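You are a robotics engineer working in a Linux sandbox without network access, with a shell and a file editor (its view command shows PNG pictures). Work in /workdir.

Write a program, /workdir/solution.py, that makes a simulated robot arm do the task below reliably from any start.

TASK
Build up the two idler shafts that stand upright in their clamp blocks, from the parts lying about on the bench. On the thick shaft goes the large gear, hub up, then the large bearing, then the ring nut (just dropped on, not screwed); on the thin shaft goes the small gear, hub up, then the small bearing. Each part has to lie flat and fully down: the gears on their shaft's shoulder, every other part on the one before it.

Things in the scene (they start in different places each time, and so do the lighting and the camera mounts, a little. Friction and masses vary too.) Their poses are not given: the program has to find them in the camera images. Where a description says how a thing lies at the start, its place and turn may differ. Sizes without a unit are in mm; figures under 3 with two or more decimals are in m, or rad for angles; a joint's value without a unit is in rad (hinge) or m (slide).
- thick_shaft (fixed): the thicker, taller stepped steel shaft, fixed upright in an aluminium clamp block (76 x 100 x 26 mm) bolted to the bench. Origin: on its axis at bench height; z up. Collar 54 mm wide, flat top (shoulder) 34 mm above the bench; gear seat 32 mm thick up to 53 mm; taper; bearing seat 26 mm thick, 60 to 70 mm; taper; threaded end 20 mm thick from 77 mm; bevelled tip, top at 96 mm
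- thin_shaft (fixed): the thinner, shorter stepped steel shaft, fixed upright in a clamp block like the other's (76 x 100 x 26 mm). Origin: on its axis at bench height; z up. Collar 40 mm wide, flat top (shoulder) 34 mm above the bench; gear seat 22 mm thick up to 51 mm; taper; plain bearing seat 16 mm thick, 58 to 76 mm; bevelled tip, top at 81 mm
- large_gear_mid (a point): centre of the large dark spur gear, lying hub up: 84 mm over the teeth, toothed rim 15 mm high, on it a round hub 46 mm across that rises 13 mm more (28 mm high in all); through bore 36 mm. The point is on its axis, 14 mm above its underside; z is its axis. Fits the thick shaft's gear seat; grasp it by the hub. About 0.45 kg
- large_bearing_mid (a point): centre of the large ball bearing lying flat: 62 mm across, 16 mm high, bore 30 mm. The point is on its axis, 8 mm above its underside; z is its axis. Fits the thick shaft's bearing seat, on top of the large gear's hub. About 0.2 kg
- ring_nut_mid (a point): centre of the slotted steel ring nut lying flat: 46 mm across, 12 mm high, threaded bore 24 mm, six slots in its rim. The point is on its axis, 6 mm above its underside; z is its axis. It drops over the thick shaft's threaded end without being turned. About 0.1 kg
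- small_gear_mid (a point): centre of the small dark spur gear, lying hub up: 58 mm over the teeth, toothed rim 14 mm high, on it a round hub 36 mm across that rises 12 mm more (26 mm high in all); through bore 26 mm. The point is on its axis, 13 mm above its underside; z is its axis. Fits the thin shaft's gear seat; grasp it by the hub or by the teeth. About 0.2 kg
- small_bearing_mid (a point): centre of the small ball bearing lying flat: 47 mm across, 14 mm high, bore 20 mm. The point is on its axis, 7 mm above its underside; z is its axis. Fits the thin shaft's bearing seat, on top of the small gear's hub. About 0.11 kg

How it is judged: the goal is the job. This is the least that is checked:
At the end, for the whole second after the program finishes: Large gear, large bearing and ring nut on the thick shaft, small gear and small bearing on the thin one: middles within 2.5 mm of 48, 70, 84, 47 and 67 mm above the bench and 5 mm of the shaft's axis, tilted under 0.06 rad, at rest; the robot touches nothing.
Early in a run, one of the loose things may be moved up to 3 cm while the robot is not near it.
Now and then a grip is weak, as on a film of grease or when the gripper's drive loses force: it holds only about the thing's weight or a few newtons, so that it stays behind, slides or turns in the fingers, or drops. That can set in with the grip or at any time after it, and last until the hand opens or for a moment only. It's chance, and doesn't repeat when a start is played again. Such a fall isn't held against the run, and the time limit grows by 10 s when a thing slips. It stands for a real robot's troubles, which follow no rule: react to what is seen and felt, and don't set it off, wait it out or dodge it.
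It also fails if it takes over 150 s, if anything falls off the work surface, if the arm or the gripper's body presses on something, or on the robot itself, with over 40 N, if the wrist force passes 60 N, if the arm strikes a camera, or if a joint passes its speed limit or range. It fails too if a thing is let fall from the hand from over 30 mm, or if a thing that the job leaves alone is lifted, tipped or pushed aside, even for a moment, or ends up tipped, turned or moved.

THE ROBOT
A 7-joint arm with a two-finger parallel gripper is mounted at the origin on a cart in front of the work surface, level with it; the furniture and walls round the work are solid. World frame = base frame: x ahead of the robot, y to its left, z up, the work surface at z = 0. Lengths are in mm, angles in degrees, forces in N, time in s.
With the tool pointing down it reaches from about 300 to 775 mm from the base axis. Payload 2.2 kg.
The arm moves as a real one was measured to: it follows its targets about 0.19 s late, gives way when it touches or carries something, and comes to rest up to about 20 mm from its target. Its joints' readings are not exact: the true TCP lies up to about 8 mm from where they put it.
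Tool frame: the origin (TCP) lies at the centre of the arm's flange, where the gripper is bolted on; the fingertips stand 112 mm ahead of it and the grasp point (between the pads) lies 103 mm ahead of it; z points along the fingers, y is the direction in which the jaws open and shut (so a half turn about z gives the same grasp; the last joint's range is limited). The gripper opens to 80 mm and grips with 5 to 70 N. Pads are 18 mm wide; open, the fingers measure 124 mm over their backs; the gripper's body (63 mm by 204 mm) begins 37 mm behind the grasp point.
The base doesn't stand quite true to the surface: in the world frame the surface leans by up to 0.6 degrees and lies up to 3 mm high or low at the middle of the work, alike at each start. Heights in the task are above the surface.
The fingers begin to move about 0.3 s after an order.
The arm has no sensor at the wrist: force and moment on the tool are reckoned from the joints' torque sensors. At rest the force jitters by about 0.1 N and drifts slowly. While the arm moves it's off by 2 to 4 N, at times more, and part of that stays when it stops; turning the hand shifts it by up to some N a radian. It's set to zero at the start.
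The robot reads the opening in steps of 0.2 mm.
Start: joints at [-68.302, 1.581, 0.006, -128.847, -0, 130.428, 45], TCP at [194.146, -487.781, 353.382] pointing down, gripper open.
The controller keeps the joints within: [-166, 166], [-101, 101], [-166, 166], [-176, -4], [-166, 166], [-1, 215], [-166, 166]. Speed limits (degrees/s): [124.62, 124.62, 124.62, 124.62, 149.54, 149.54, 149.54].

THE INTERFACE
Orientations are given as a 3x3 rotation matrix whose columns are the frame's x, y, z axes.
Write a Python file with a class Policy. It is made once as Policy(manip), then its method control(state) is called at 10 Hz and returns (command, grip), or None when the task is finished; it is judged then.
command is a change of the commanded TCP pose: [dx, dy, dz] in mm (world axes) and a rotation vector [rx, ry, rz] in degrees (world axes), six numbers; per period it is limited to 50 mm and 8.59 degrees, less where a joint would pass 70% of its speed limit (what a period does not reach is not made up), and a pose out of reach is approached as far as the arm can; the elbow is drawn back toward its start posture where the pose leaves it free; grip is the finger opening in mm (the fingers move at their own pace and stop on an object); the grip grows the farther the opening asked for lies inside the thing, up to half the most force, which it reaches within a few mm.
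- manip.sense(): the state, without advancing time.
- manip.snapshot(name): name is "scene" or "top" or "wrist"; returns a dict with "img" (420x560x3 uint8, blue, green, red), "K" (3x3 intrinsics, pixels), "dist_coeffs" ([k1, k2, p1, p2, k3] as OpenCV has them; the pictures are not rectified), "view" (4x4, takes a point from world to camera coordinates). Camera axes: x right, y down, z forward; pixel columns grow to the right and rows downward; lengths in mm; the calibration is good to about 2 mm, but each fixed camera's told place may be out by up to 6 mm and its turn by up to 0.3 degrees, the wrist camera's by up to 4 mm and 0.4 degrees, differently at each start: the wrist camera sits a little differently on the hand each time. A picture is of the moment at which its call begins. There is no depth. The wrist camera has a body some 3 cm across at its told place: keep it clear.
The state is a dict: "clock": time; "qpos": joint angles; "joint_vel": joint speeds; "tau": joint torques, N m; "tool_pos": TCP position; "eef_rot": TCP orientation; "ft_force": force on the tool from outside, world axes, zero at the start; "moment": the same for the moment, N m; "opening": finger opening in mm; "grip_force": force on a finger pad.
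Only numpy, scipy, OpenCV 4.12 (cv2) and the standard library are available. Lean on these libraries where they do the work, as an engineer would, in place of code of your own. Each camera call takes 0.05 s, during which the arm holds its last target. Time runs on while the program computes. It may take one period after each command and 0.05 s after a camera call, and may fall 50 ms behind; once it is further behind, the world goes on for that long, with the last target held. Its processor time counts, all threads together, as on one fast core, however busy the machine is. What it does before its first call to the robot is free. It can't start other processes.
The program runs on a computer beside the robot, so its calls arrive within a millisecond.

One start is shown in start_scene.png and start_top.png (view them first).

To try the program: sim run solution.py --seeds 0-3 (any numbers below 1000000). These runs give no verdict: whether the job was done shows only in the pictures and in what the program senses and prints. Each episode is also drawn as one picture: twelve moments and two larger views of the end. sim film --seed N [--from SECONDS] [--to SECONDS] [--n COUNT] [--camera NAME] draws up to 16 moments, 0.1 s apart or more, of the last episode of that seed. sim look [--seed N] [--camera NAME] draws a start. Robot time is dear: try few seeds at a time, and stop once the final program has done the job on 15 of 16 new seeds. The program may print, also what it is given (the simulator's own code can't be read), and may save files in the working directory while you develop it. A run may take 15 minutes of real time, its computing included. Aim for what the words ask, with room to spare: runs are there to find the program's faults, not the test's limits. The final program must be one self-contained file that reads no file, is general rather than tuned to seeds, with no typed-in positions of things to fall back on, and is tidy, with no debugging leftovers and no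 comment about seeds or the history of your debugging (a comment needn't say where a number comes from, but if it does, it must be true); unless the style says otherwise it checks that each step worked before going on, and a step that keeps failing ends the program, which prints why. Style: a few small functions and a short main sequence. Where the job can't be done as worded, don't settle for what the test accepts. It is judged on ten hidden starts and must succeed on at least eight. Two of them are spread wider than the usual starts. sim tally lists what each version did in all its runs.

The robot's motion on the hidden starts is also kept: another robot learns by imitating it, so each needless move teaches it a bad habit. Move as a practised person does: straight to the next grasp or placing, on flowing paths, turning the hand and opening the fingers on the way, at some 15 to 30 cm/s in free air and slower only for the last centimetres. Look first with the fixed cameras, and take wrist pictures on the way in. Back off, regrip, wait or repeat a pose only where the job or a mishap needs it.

```bash
cd /workdir; ls -la; sim --help; nproc; python3 -c "import cv2,scipy,numpy,sys;print(cv2.__version__,scipy.__version__,numpy.__version__,sys.version)"
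```

View /workdir/start_scene.png

View /workdir/start_top.png

```text
total 776
drwxr-xr-x  3 agent agent   4096 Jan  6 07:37 .
drwxr-xr-x 23 root  root    4096 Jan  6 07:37 ..
drwxr-xr-x  2 agent agent   4096 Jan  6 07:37 pics
-rw-r--r--  1 agent agent 431575 Jan  1  1970 start_scene.png
-rw-r--r--  1 agent agent 344188 Jan  1  1970 start_top.png
usage: sim [-h] {run,look,film,tally} ...

positional arguments:
  {run,look,film,tally}

options:
  -h, --help            show this help message and exit
4
4.12.0 1.16.1 2.3.5 3.13.15 (main, Aug  5 2026, 12:25:43) [GCC 15.3.0]
```

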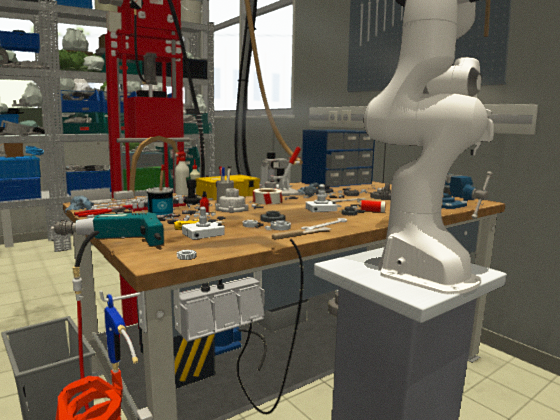

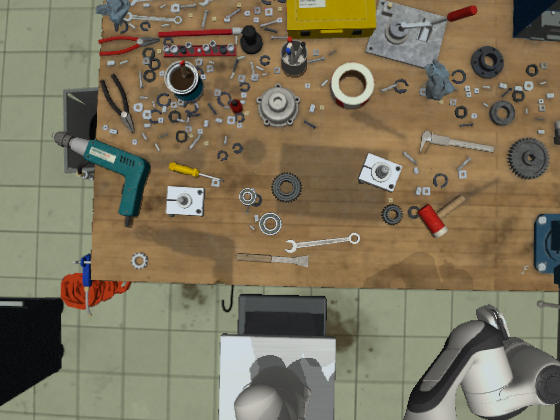

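```bash
cd /workdir; for c in run look film tally; do sim $c --help; done; ls pics; sim look --seed 1 --camera top;  sim look --seed 1 --camera wrist; ls pics
```

```text
usage: sim run [-h] [--seeds SEEDS] [--film] program

positional arguments:
  program

options:
  -h, --help     show this help message and exit
  --seeds SEEDS
  --film
usage: sim look [-h] [--seed SEED] [--camera CAMERA]

options:
  -h, --help       show this help message and exit
  --seed SEED
  --camera CAMERA
usage: sim film [-h] [--seed SEED] [--from START] [--to STOP] [--n N]
                [--camera CAMERA]

options:
  -h, --help       show this help message and exit
  --seed SEED
  --from START
  --to STOP
  --n N
  --camera CAMERA
usage: sim tally [-h] [program]

positional arguments:
  program

options:
  -h, --help  show this help message and exit
picture: /workdir/pics/look_1.png
picture: /workdir/pics/look_2.png
look_1.png
look_2.png
```

View /workdir/pics/look_1.png

View /workdir/pics/look_2.png

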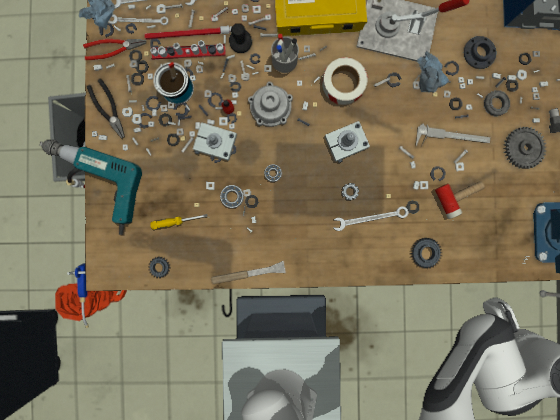

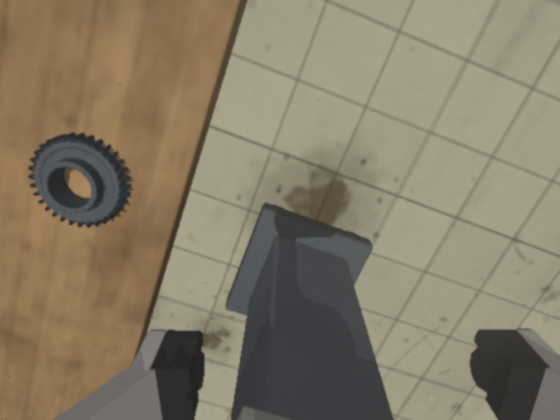

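```bash
cd /workdir; mkdir -p data; cat > grab.py <<'E'
import pickle,glob,numpy as np
class Policy:
    def __init__(s,m): s.m=m
    def control(s,st):
        d={n:s.m.snapshot(n) for n in("top","scene","wrist")}; d['top2']=s.m.snapshot('top'); d['st']=st
        import os,time
        pickle.dump(d,open('data/start_%d.pkl'%int(abs(d['top']['view'][0,3]*1000)+abs(d['top']['view'][1,3]*1000)),'wb'))
        np.set_printoptions(precision=4,suppress=True,linewidth=150)
        print(int(abs(d['top']['view'][0,3]*1000)+abs(d['top']['view'][1,3]*1000)))
        return None
E
time sim run grab.py --seeds 0-1; ls data pics
```

```text
seed 0: ran (1.5 s)
  peaks (forces smoothed over 0.04 s; joint_speed as a share of its limit): {'wrist_N': 0.04, 'joint_speed': 0.0}
  printed:
    535341
seed 1: ran (1.5 s)
  peaks (forces smoothed over 0.04 s; joint_speed as a share of its limit): {'wrist_N': 0.04, 'joint_speed': 0.0}
  printed:
    503768
2 run
data:
start_503768.pkl
start_535341.pkl

pics:
look_1.png
look_2.png

real	0m7.882s
user	0m0.038s
sys	0m0.000s
```

```bash
cd /workdir; sim run grab.py --seeds 2-15 | grep -v -e peaks -e printed | paste - - ; cat > v.py <<'E'
import pickle,numpy as np,cv2
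np.set_printoptions(precision=4,suppress=True,linewidth=150)
for f in ('535341','503768'):
    d=pickle.load(open(f'data/start_{f}.pkl','rb'))
    for n in("top","scene","wrist"):
        print(n,d[n]['K'],d[n]['dist_coeffs'],np.linalg.inv(d[n]['view']),sep='\n')
    st=d['st'];print(st)
    T=np.eye(4);T[:3,:3]=st['eef_rot'];T[:3,3]=st['tool_pos']
    print(np.linalg.inv(T)@np.linalg.inv(d['wrist']['view']))
    print((d['top']['img'].astype(float)-d['top2']['img']).std())
E
python3 v.py
```

```text
seed 2: ran (1.5 s)	    523869
seed 3: ran (1.5 s)	    515540
seed 4: ran (1.5 s)	    537766
seed 5: ran (1.5 s)	    522982
seed 6: ran (1.5 s)	    542362
seed 7: ran (1.5 s)	    534099
seed 8: ran (1.5 s)	    530007
seed 9: ran (1.5 s)	    525482
seed 10: ran (1.5 s)	    529125
seed 11: ran (1.5 s)	    545830
seed 12: ran (1.5 s)	    547466
seed 13: ran (1.5 s)	    517517
seed 14: ran (1.5 s)	    541323
seed 15: ran (1.5 s)	    519134
14 run	
top
[[500.5692   0.     285.6403]
 [  0.     500.5692 208.5169]
 [  0.       0.       1.    ]]
[-0.0828  0.      0.      0.      0.    ]
[[   0.0027   -0.9986    0.053   461.6459]
 [  -1.       -0.003    -0.0049   10.7436]
 [   0.0051   -0.053    -0.9986 1354.1574]
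 [   0.        0.        0.        1.    ]]
scene
[[421.2106   0.     277.1119]
 [  0.     421.2106 204.8078]
 [  0.       0.       1.    ]]
[-0.0872  0.      0.      0.      0.    ]
[[  -0.606    -0.1486    0.7815 -560.6935]
 [  -0.795     0.1443   -0.5891  767.6609]
 [  -0.0252   -0.9783   -0.2056  312.767 ]
 [   0.        0.        0.        1.    ]]
wrist
[[381.809    0.     280.2299]
 [  0.     381.809  207.9878]
 [  0.       0.       1.    ]]
[-0.0028  0.      0.      0.      0.    ]
[[  -0.9286   -0.346    -0.1339  241.2278]
 [  -0.371     0.8658    0.3357 -551.809 ]
 [  -0.0002    0.3614   -0.9324  329.8484]
 [   0.        0.        0.        1.    ]]
{'clock': 0.0, 'qpos': array([ -68.3032,    1.8732,    0.0074, -128.8204,   -0.    ,  130.422 ,   45.0018]), 'joint_vel': array([-0.037 , -0.0156, -0.0155,  0.0154,  0.0343,  0.079 , -0.0089]), 'tau': array([  0.0051, -30.116 ,   0.0594,  21.2494,   0.4682,   2.4331,   0.0186]), 'tool_pos': array([ 194.2344, -487.9845,  350.8976]), 'eef_rot': array([[ 0.3698, -0.9291, -0.0017],
       [-0.9291, -0.3698,  0.0044],
       [-0.0047, -0.    , -1.    ]]), 'ft_force': array([0., 0., 0.]), 'moment': array([-0.0025, -0.0016, -0.0037]), 'grip_force': 0.0, 'opening': 80.585}
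[[  0.0013  -0.9341  -0.357   76.7768]
 [  1.       0.0013   0.0003 -20.0609]
 [  0.0001  -0.357    0.9341  20.6856]
 [  0.       0.       0.       1.    ]]
1.2479716390938977
top
[[500.5692   0.     285.6403]
 [  0.     500.5692 208.5169]
 [  0.       0.       1.    ]]
[-0.0828  0.      0.      0.      0.    ]
[[  -0.0193   -0.9994    0.0284  461.4265]
 [  -0.9998    0.019    -0.0102    0.0368]
 [   0.0096   -0.0286   -0.9995 1349.7124]
 [   0.        0.        0.        1.    ]]
scene
[[421.2106   0.     277.1119]
 [  0.     421.2106 204.8078]
 [  0.       0.       1.    ]]
[-0.0872  0.      0.      0.      0.    ]
[[  -0.5854   -0.167     0.7933 -544.525 ]
 [  -0.8107    0.1243   -0.5721  786.0553]
 [  -0.0031   -0.9781   -0.2082  315.385 ]
 [   0.        0.        0.        1.    ]]
wrist
[[381.809    0.     280.2299]
 [  0.     381.809  207.9878]
 [  0.       0.       1.    ]]
[-0.0028  0.      0.      0.      0.    ]
[[  -0.9286   -0.346    -0.1339  241.231 ]
 [  -0.371     0.8658    0.3357 -551.8082]
 [  -0.0002    0.3614   -0.9324  329.8497]
 [   0.        0.        0.        1.    ]]
{'clock': 0.0, 'qpos': array([ -68.3021,    1.8742,    0.0059, -128.8215,    0.0003,  130.4249,   44.9997]), 'joint_vel': array([-0.0319, -0.0028,  0.0506,  0.0454,  0.0386,  0.0527,  0.0011]), 'tau': array([  0.0068, -30.103 ,   0.0656,  21.2648,   0.4798,   2.4381,   0.0184]), 'tool_pos': array([ 194.231 , -487.986 ,  350.8848]), 'eef_rot': array([[ 0.3698, -0.9291, -0.0017],
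       [-0.9291, -0.3698,  0.0044],
       [-0.0047, -0.    , -1.    ]]), 'ft_force': array([0., 0., 0.]), 'moment': array([ 0.0037, -0.0084,  0.0025]), 'grip_force': 0.0, 'opening': 80.585}
[[  0.0013  -0.9341  -0.357   76.7773]
 [  1.       0.0012   0.0003 -20.0658]
 [  0.0001  -0.357    0.9341  20.6726]
 [  0.       0.       0.       1.    ]]
1.2755582246912944
```

```bash
cd /workdir; cat > ren.py <<'E'
import os
ids="535341 503768 523869 515540 537766 522982 542362 534099 530007 525482 529125 545830 547466 517517 541323 519134".split()
for i,f in enumerate(ids): os.rename(f'data/start_{f}.pkl',f'data/s{i}.pkl')
E
python3 ren.py; cat > v.py <<'E'
import pickle,numpy as np,cv2
def proj(s,P):
    V=s['view'];c=P@V[:3,:3].T+V[:3,3];x=c[...,:2]/c[...,2:];r=(x*x).sum(-1,keepdims=True)
    x=x*(1+s['dist_coeffs'][0]*r);return (x*[s['K'][0,0],s['K'][1,1]]+s['K'][:2,2]).astype(np.float32)
X,Y=np.meshgrid(np.arange(800,200,-1.25),np.arange(600,-600,-1.25),indexing='ij')
P=np.dstack([X,Y,0*X+10])
ims=[]
for i in range(16):
    d=pickle.load(open(f'data/s{i}.pkl','rb'))
    im=cv2.remap(d['top']['img'],proj(d['top'],P),None,cv2.INTER_CUBIC)
    cv2.putText(im,str(i),(5,470),0,1,(0,0,255),2)
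    for r in (300,775): cv2.circle(im,(480,640),int(r/1.25),(0,255,0))
    ims.append(im)
for k in range(4):
    a=ims[4*k:4*k+4]
    cv2.imwrite(f'pics/bev{k}.png',np.vstack([np.hstack(a[:2]),np.hstack(a[2:])]))
E
python3 v.py
```

View /workdir/pics/bev0.png

View /workdir/pics/bev1.png

View /workdir/pics/bev2.png

View /workdir/pics/bev3.png

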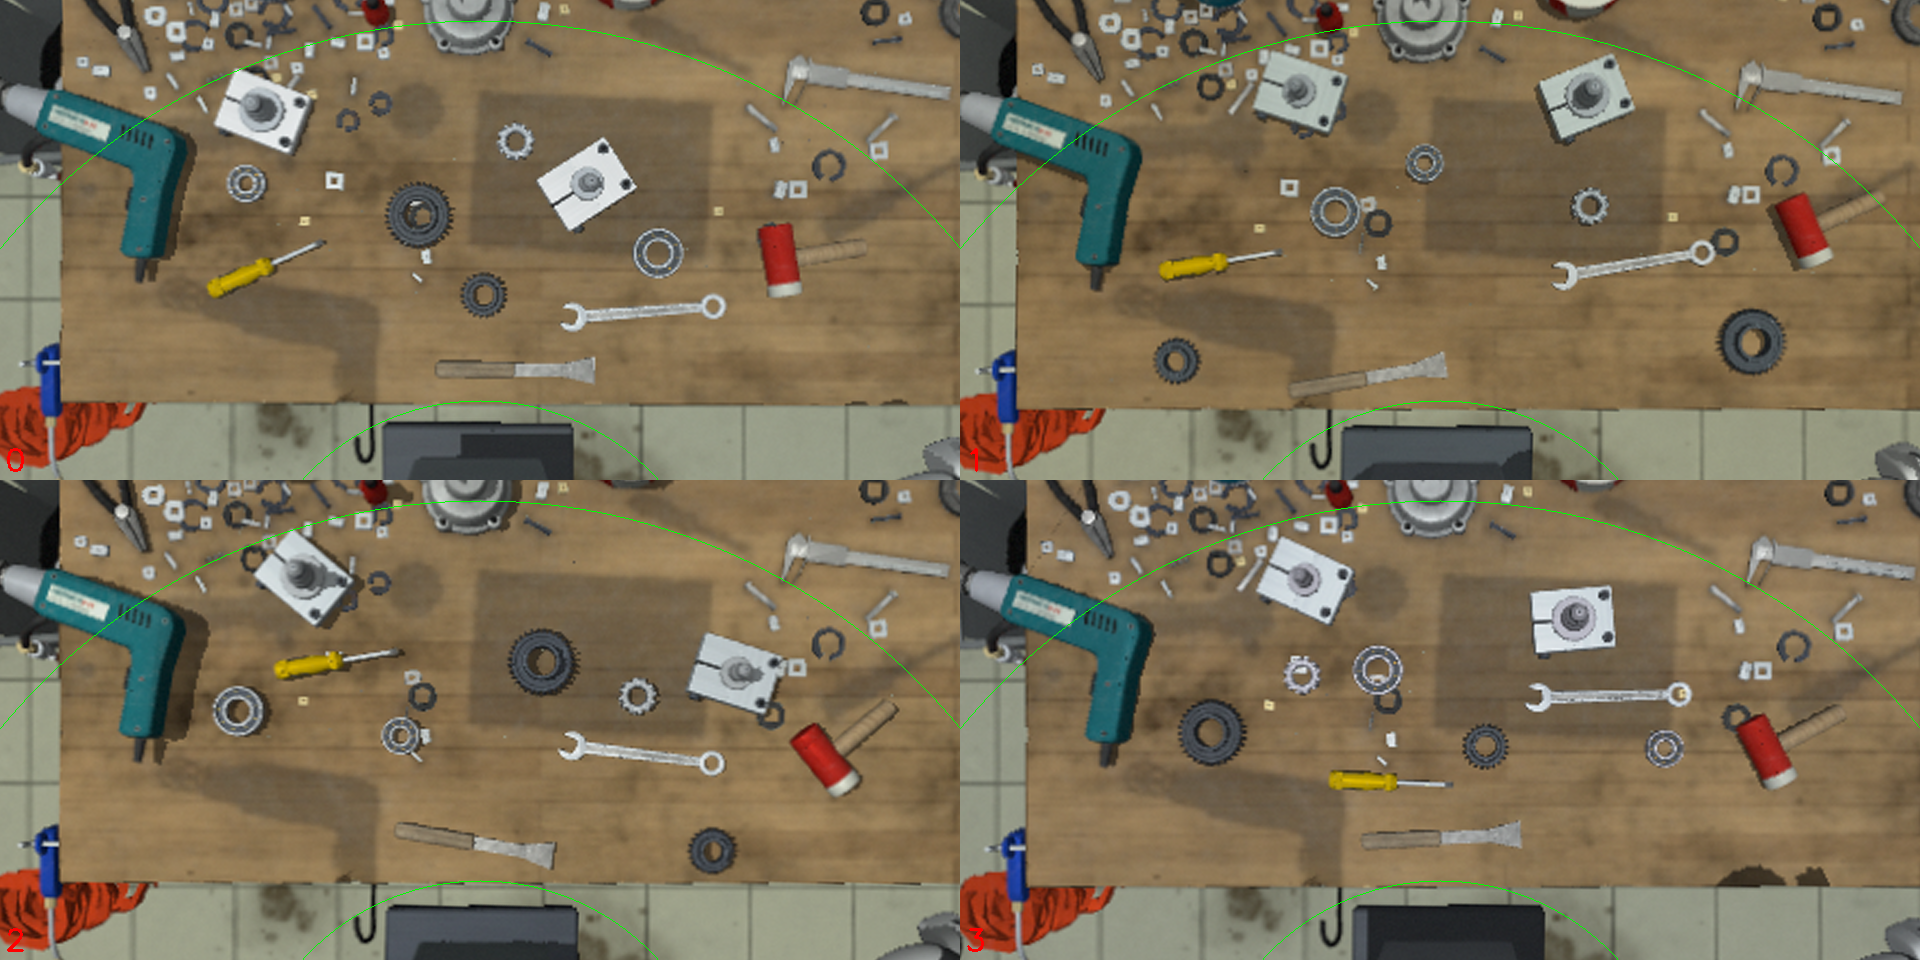

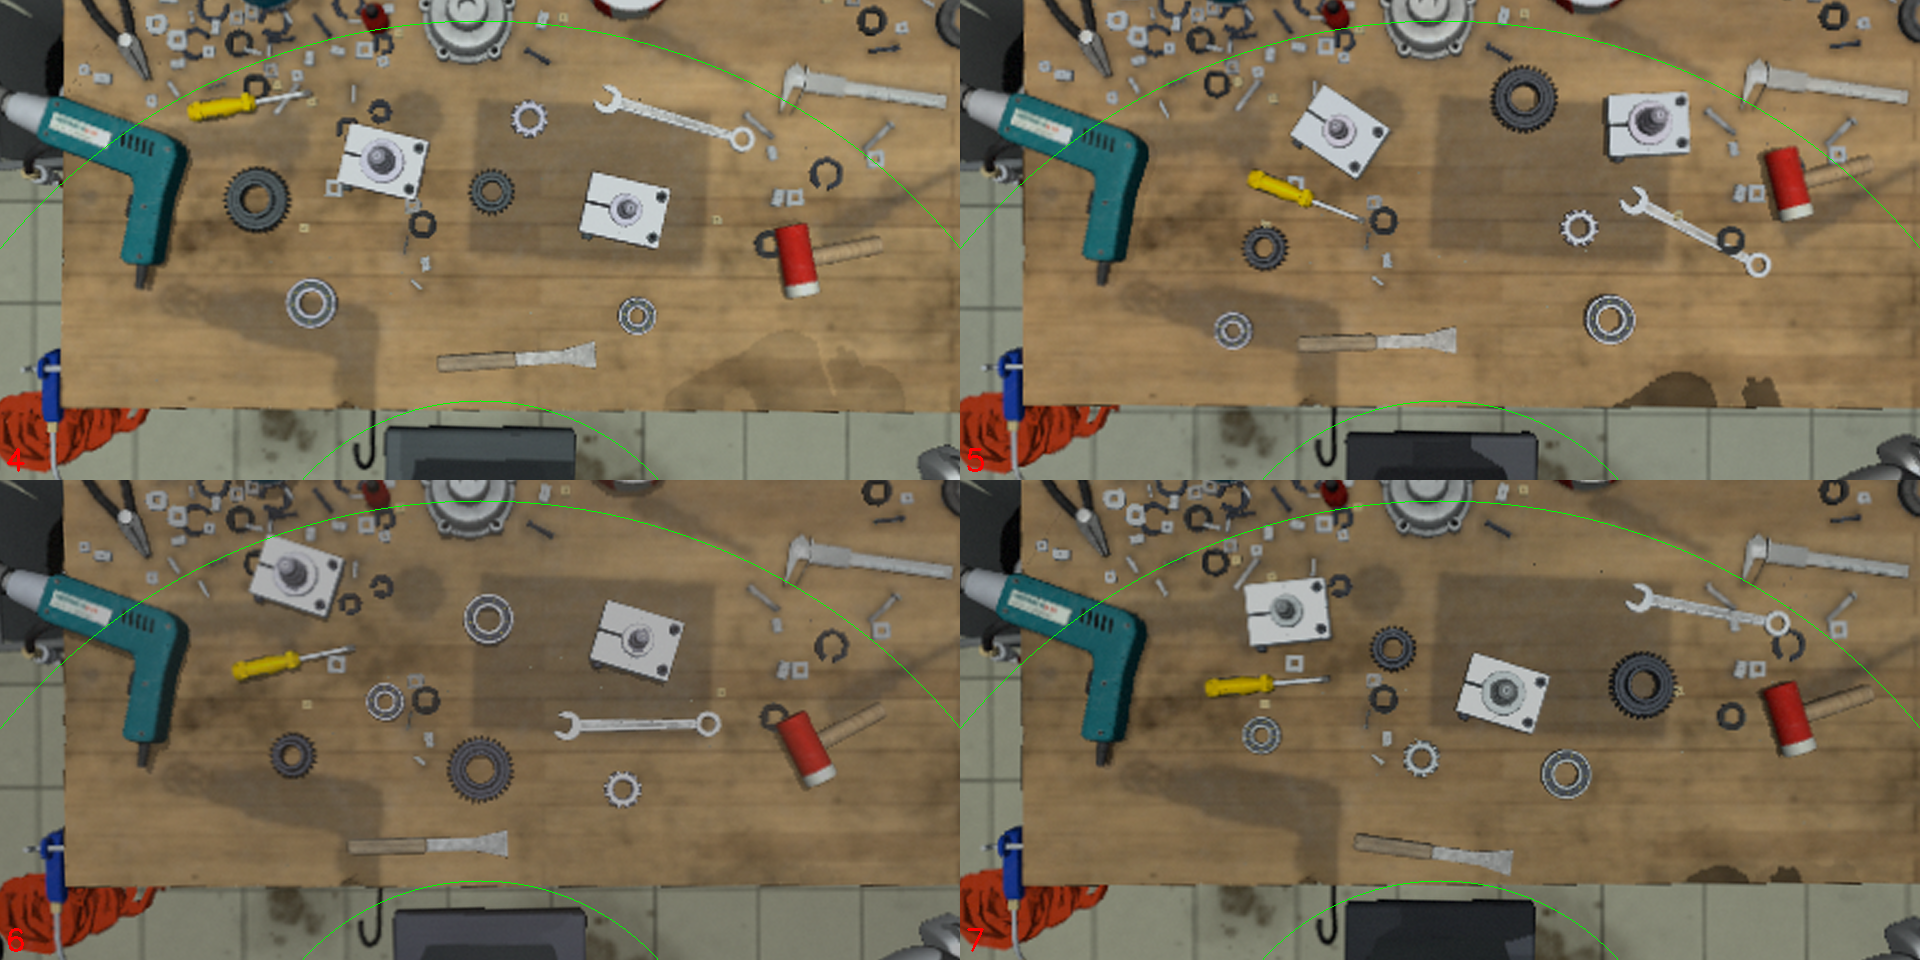

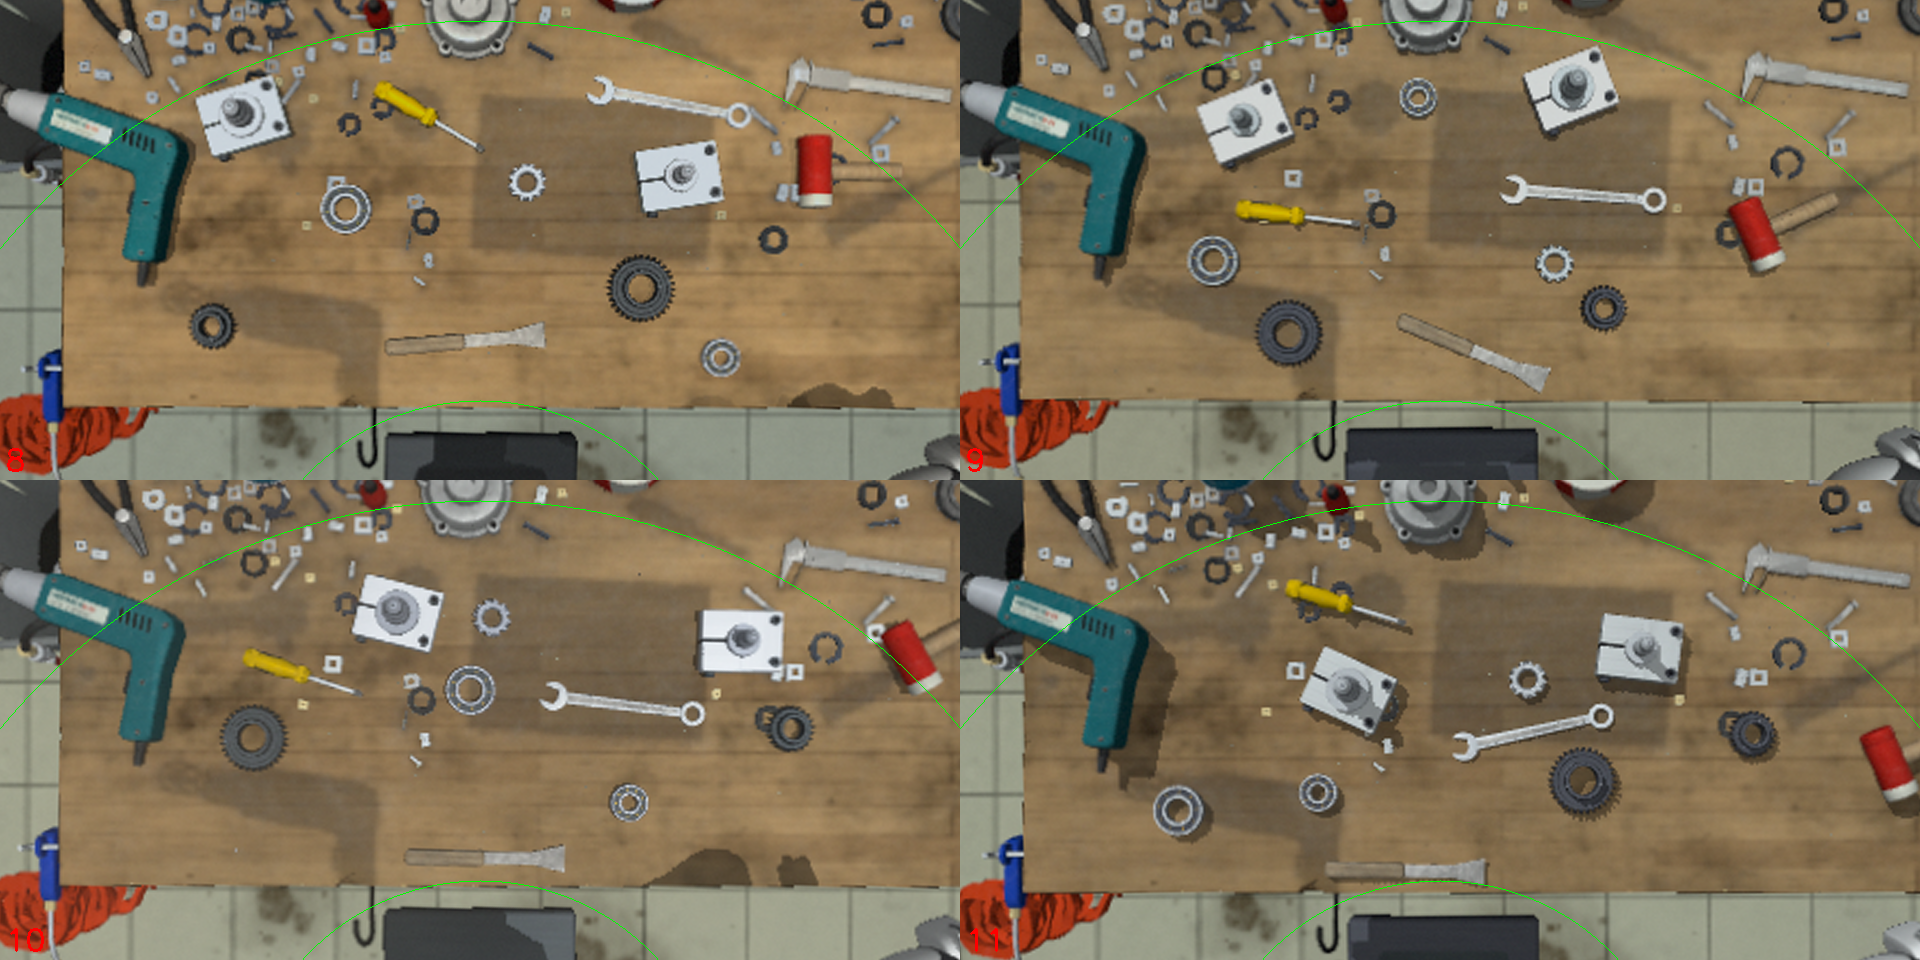

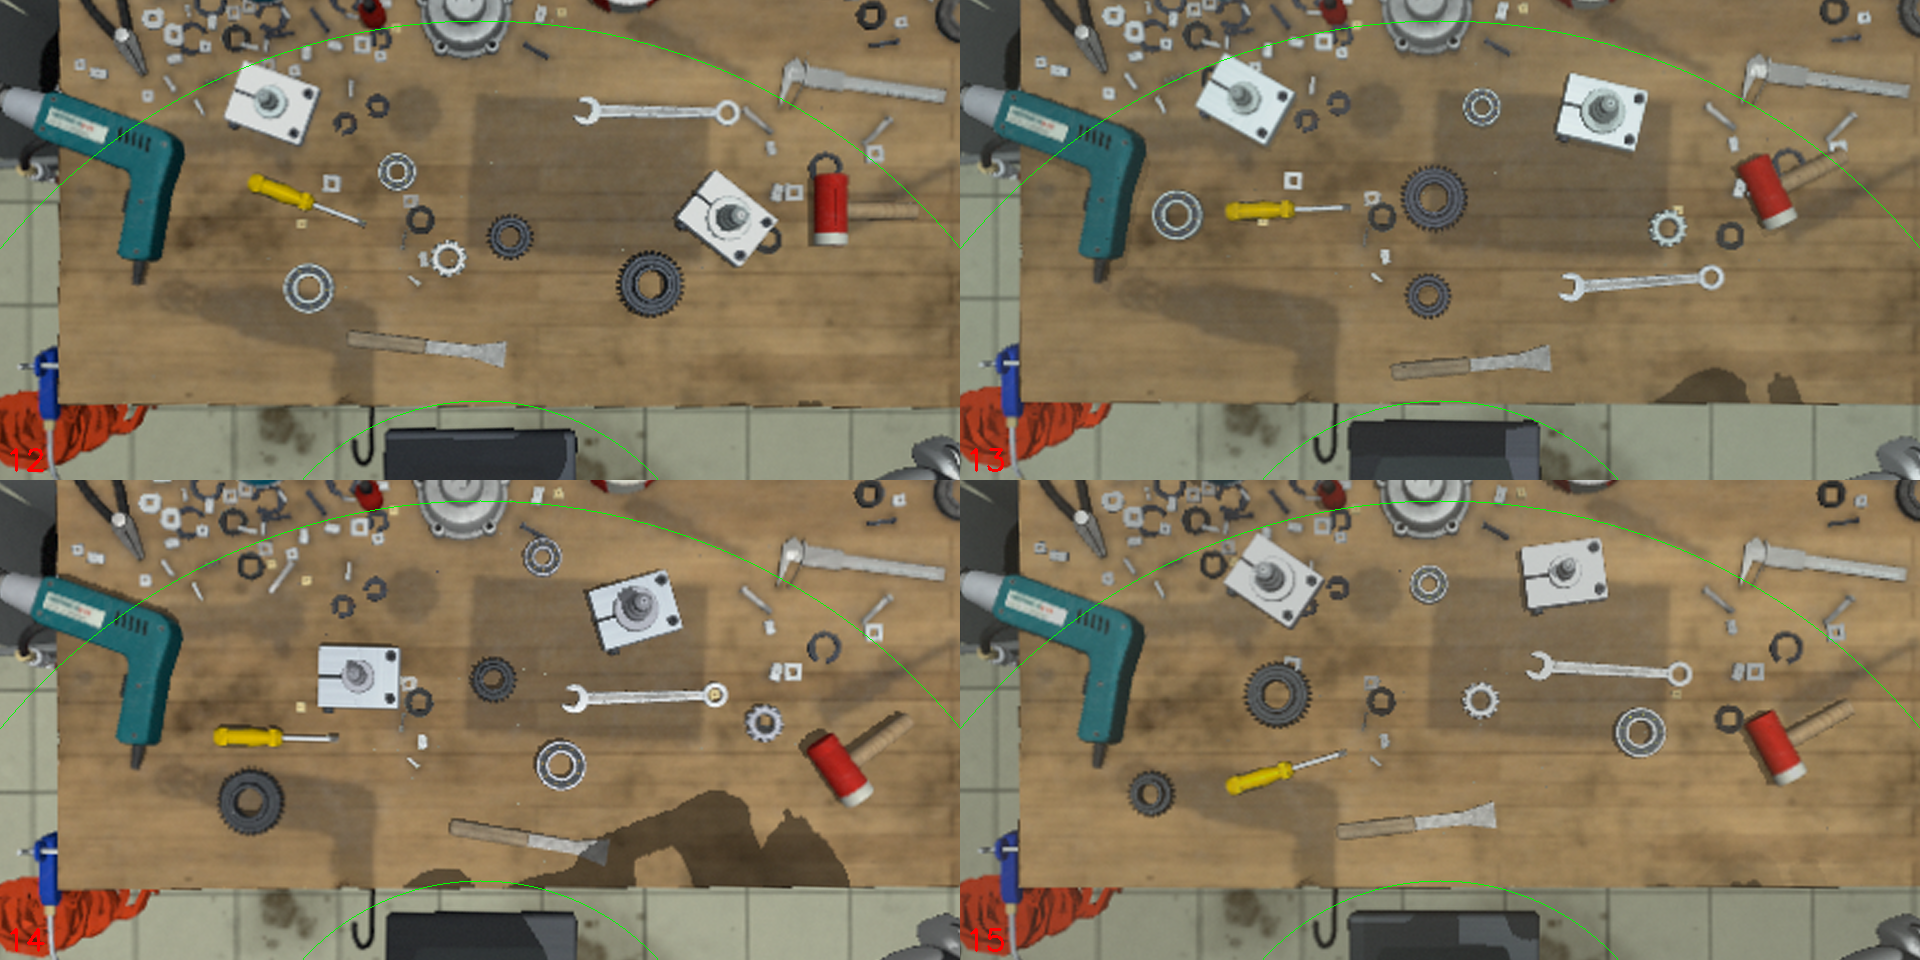

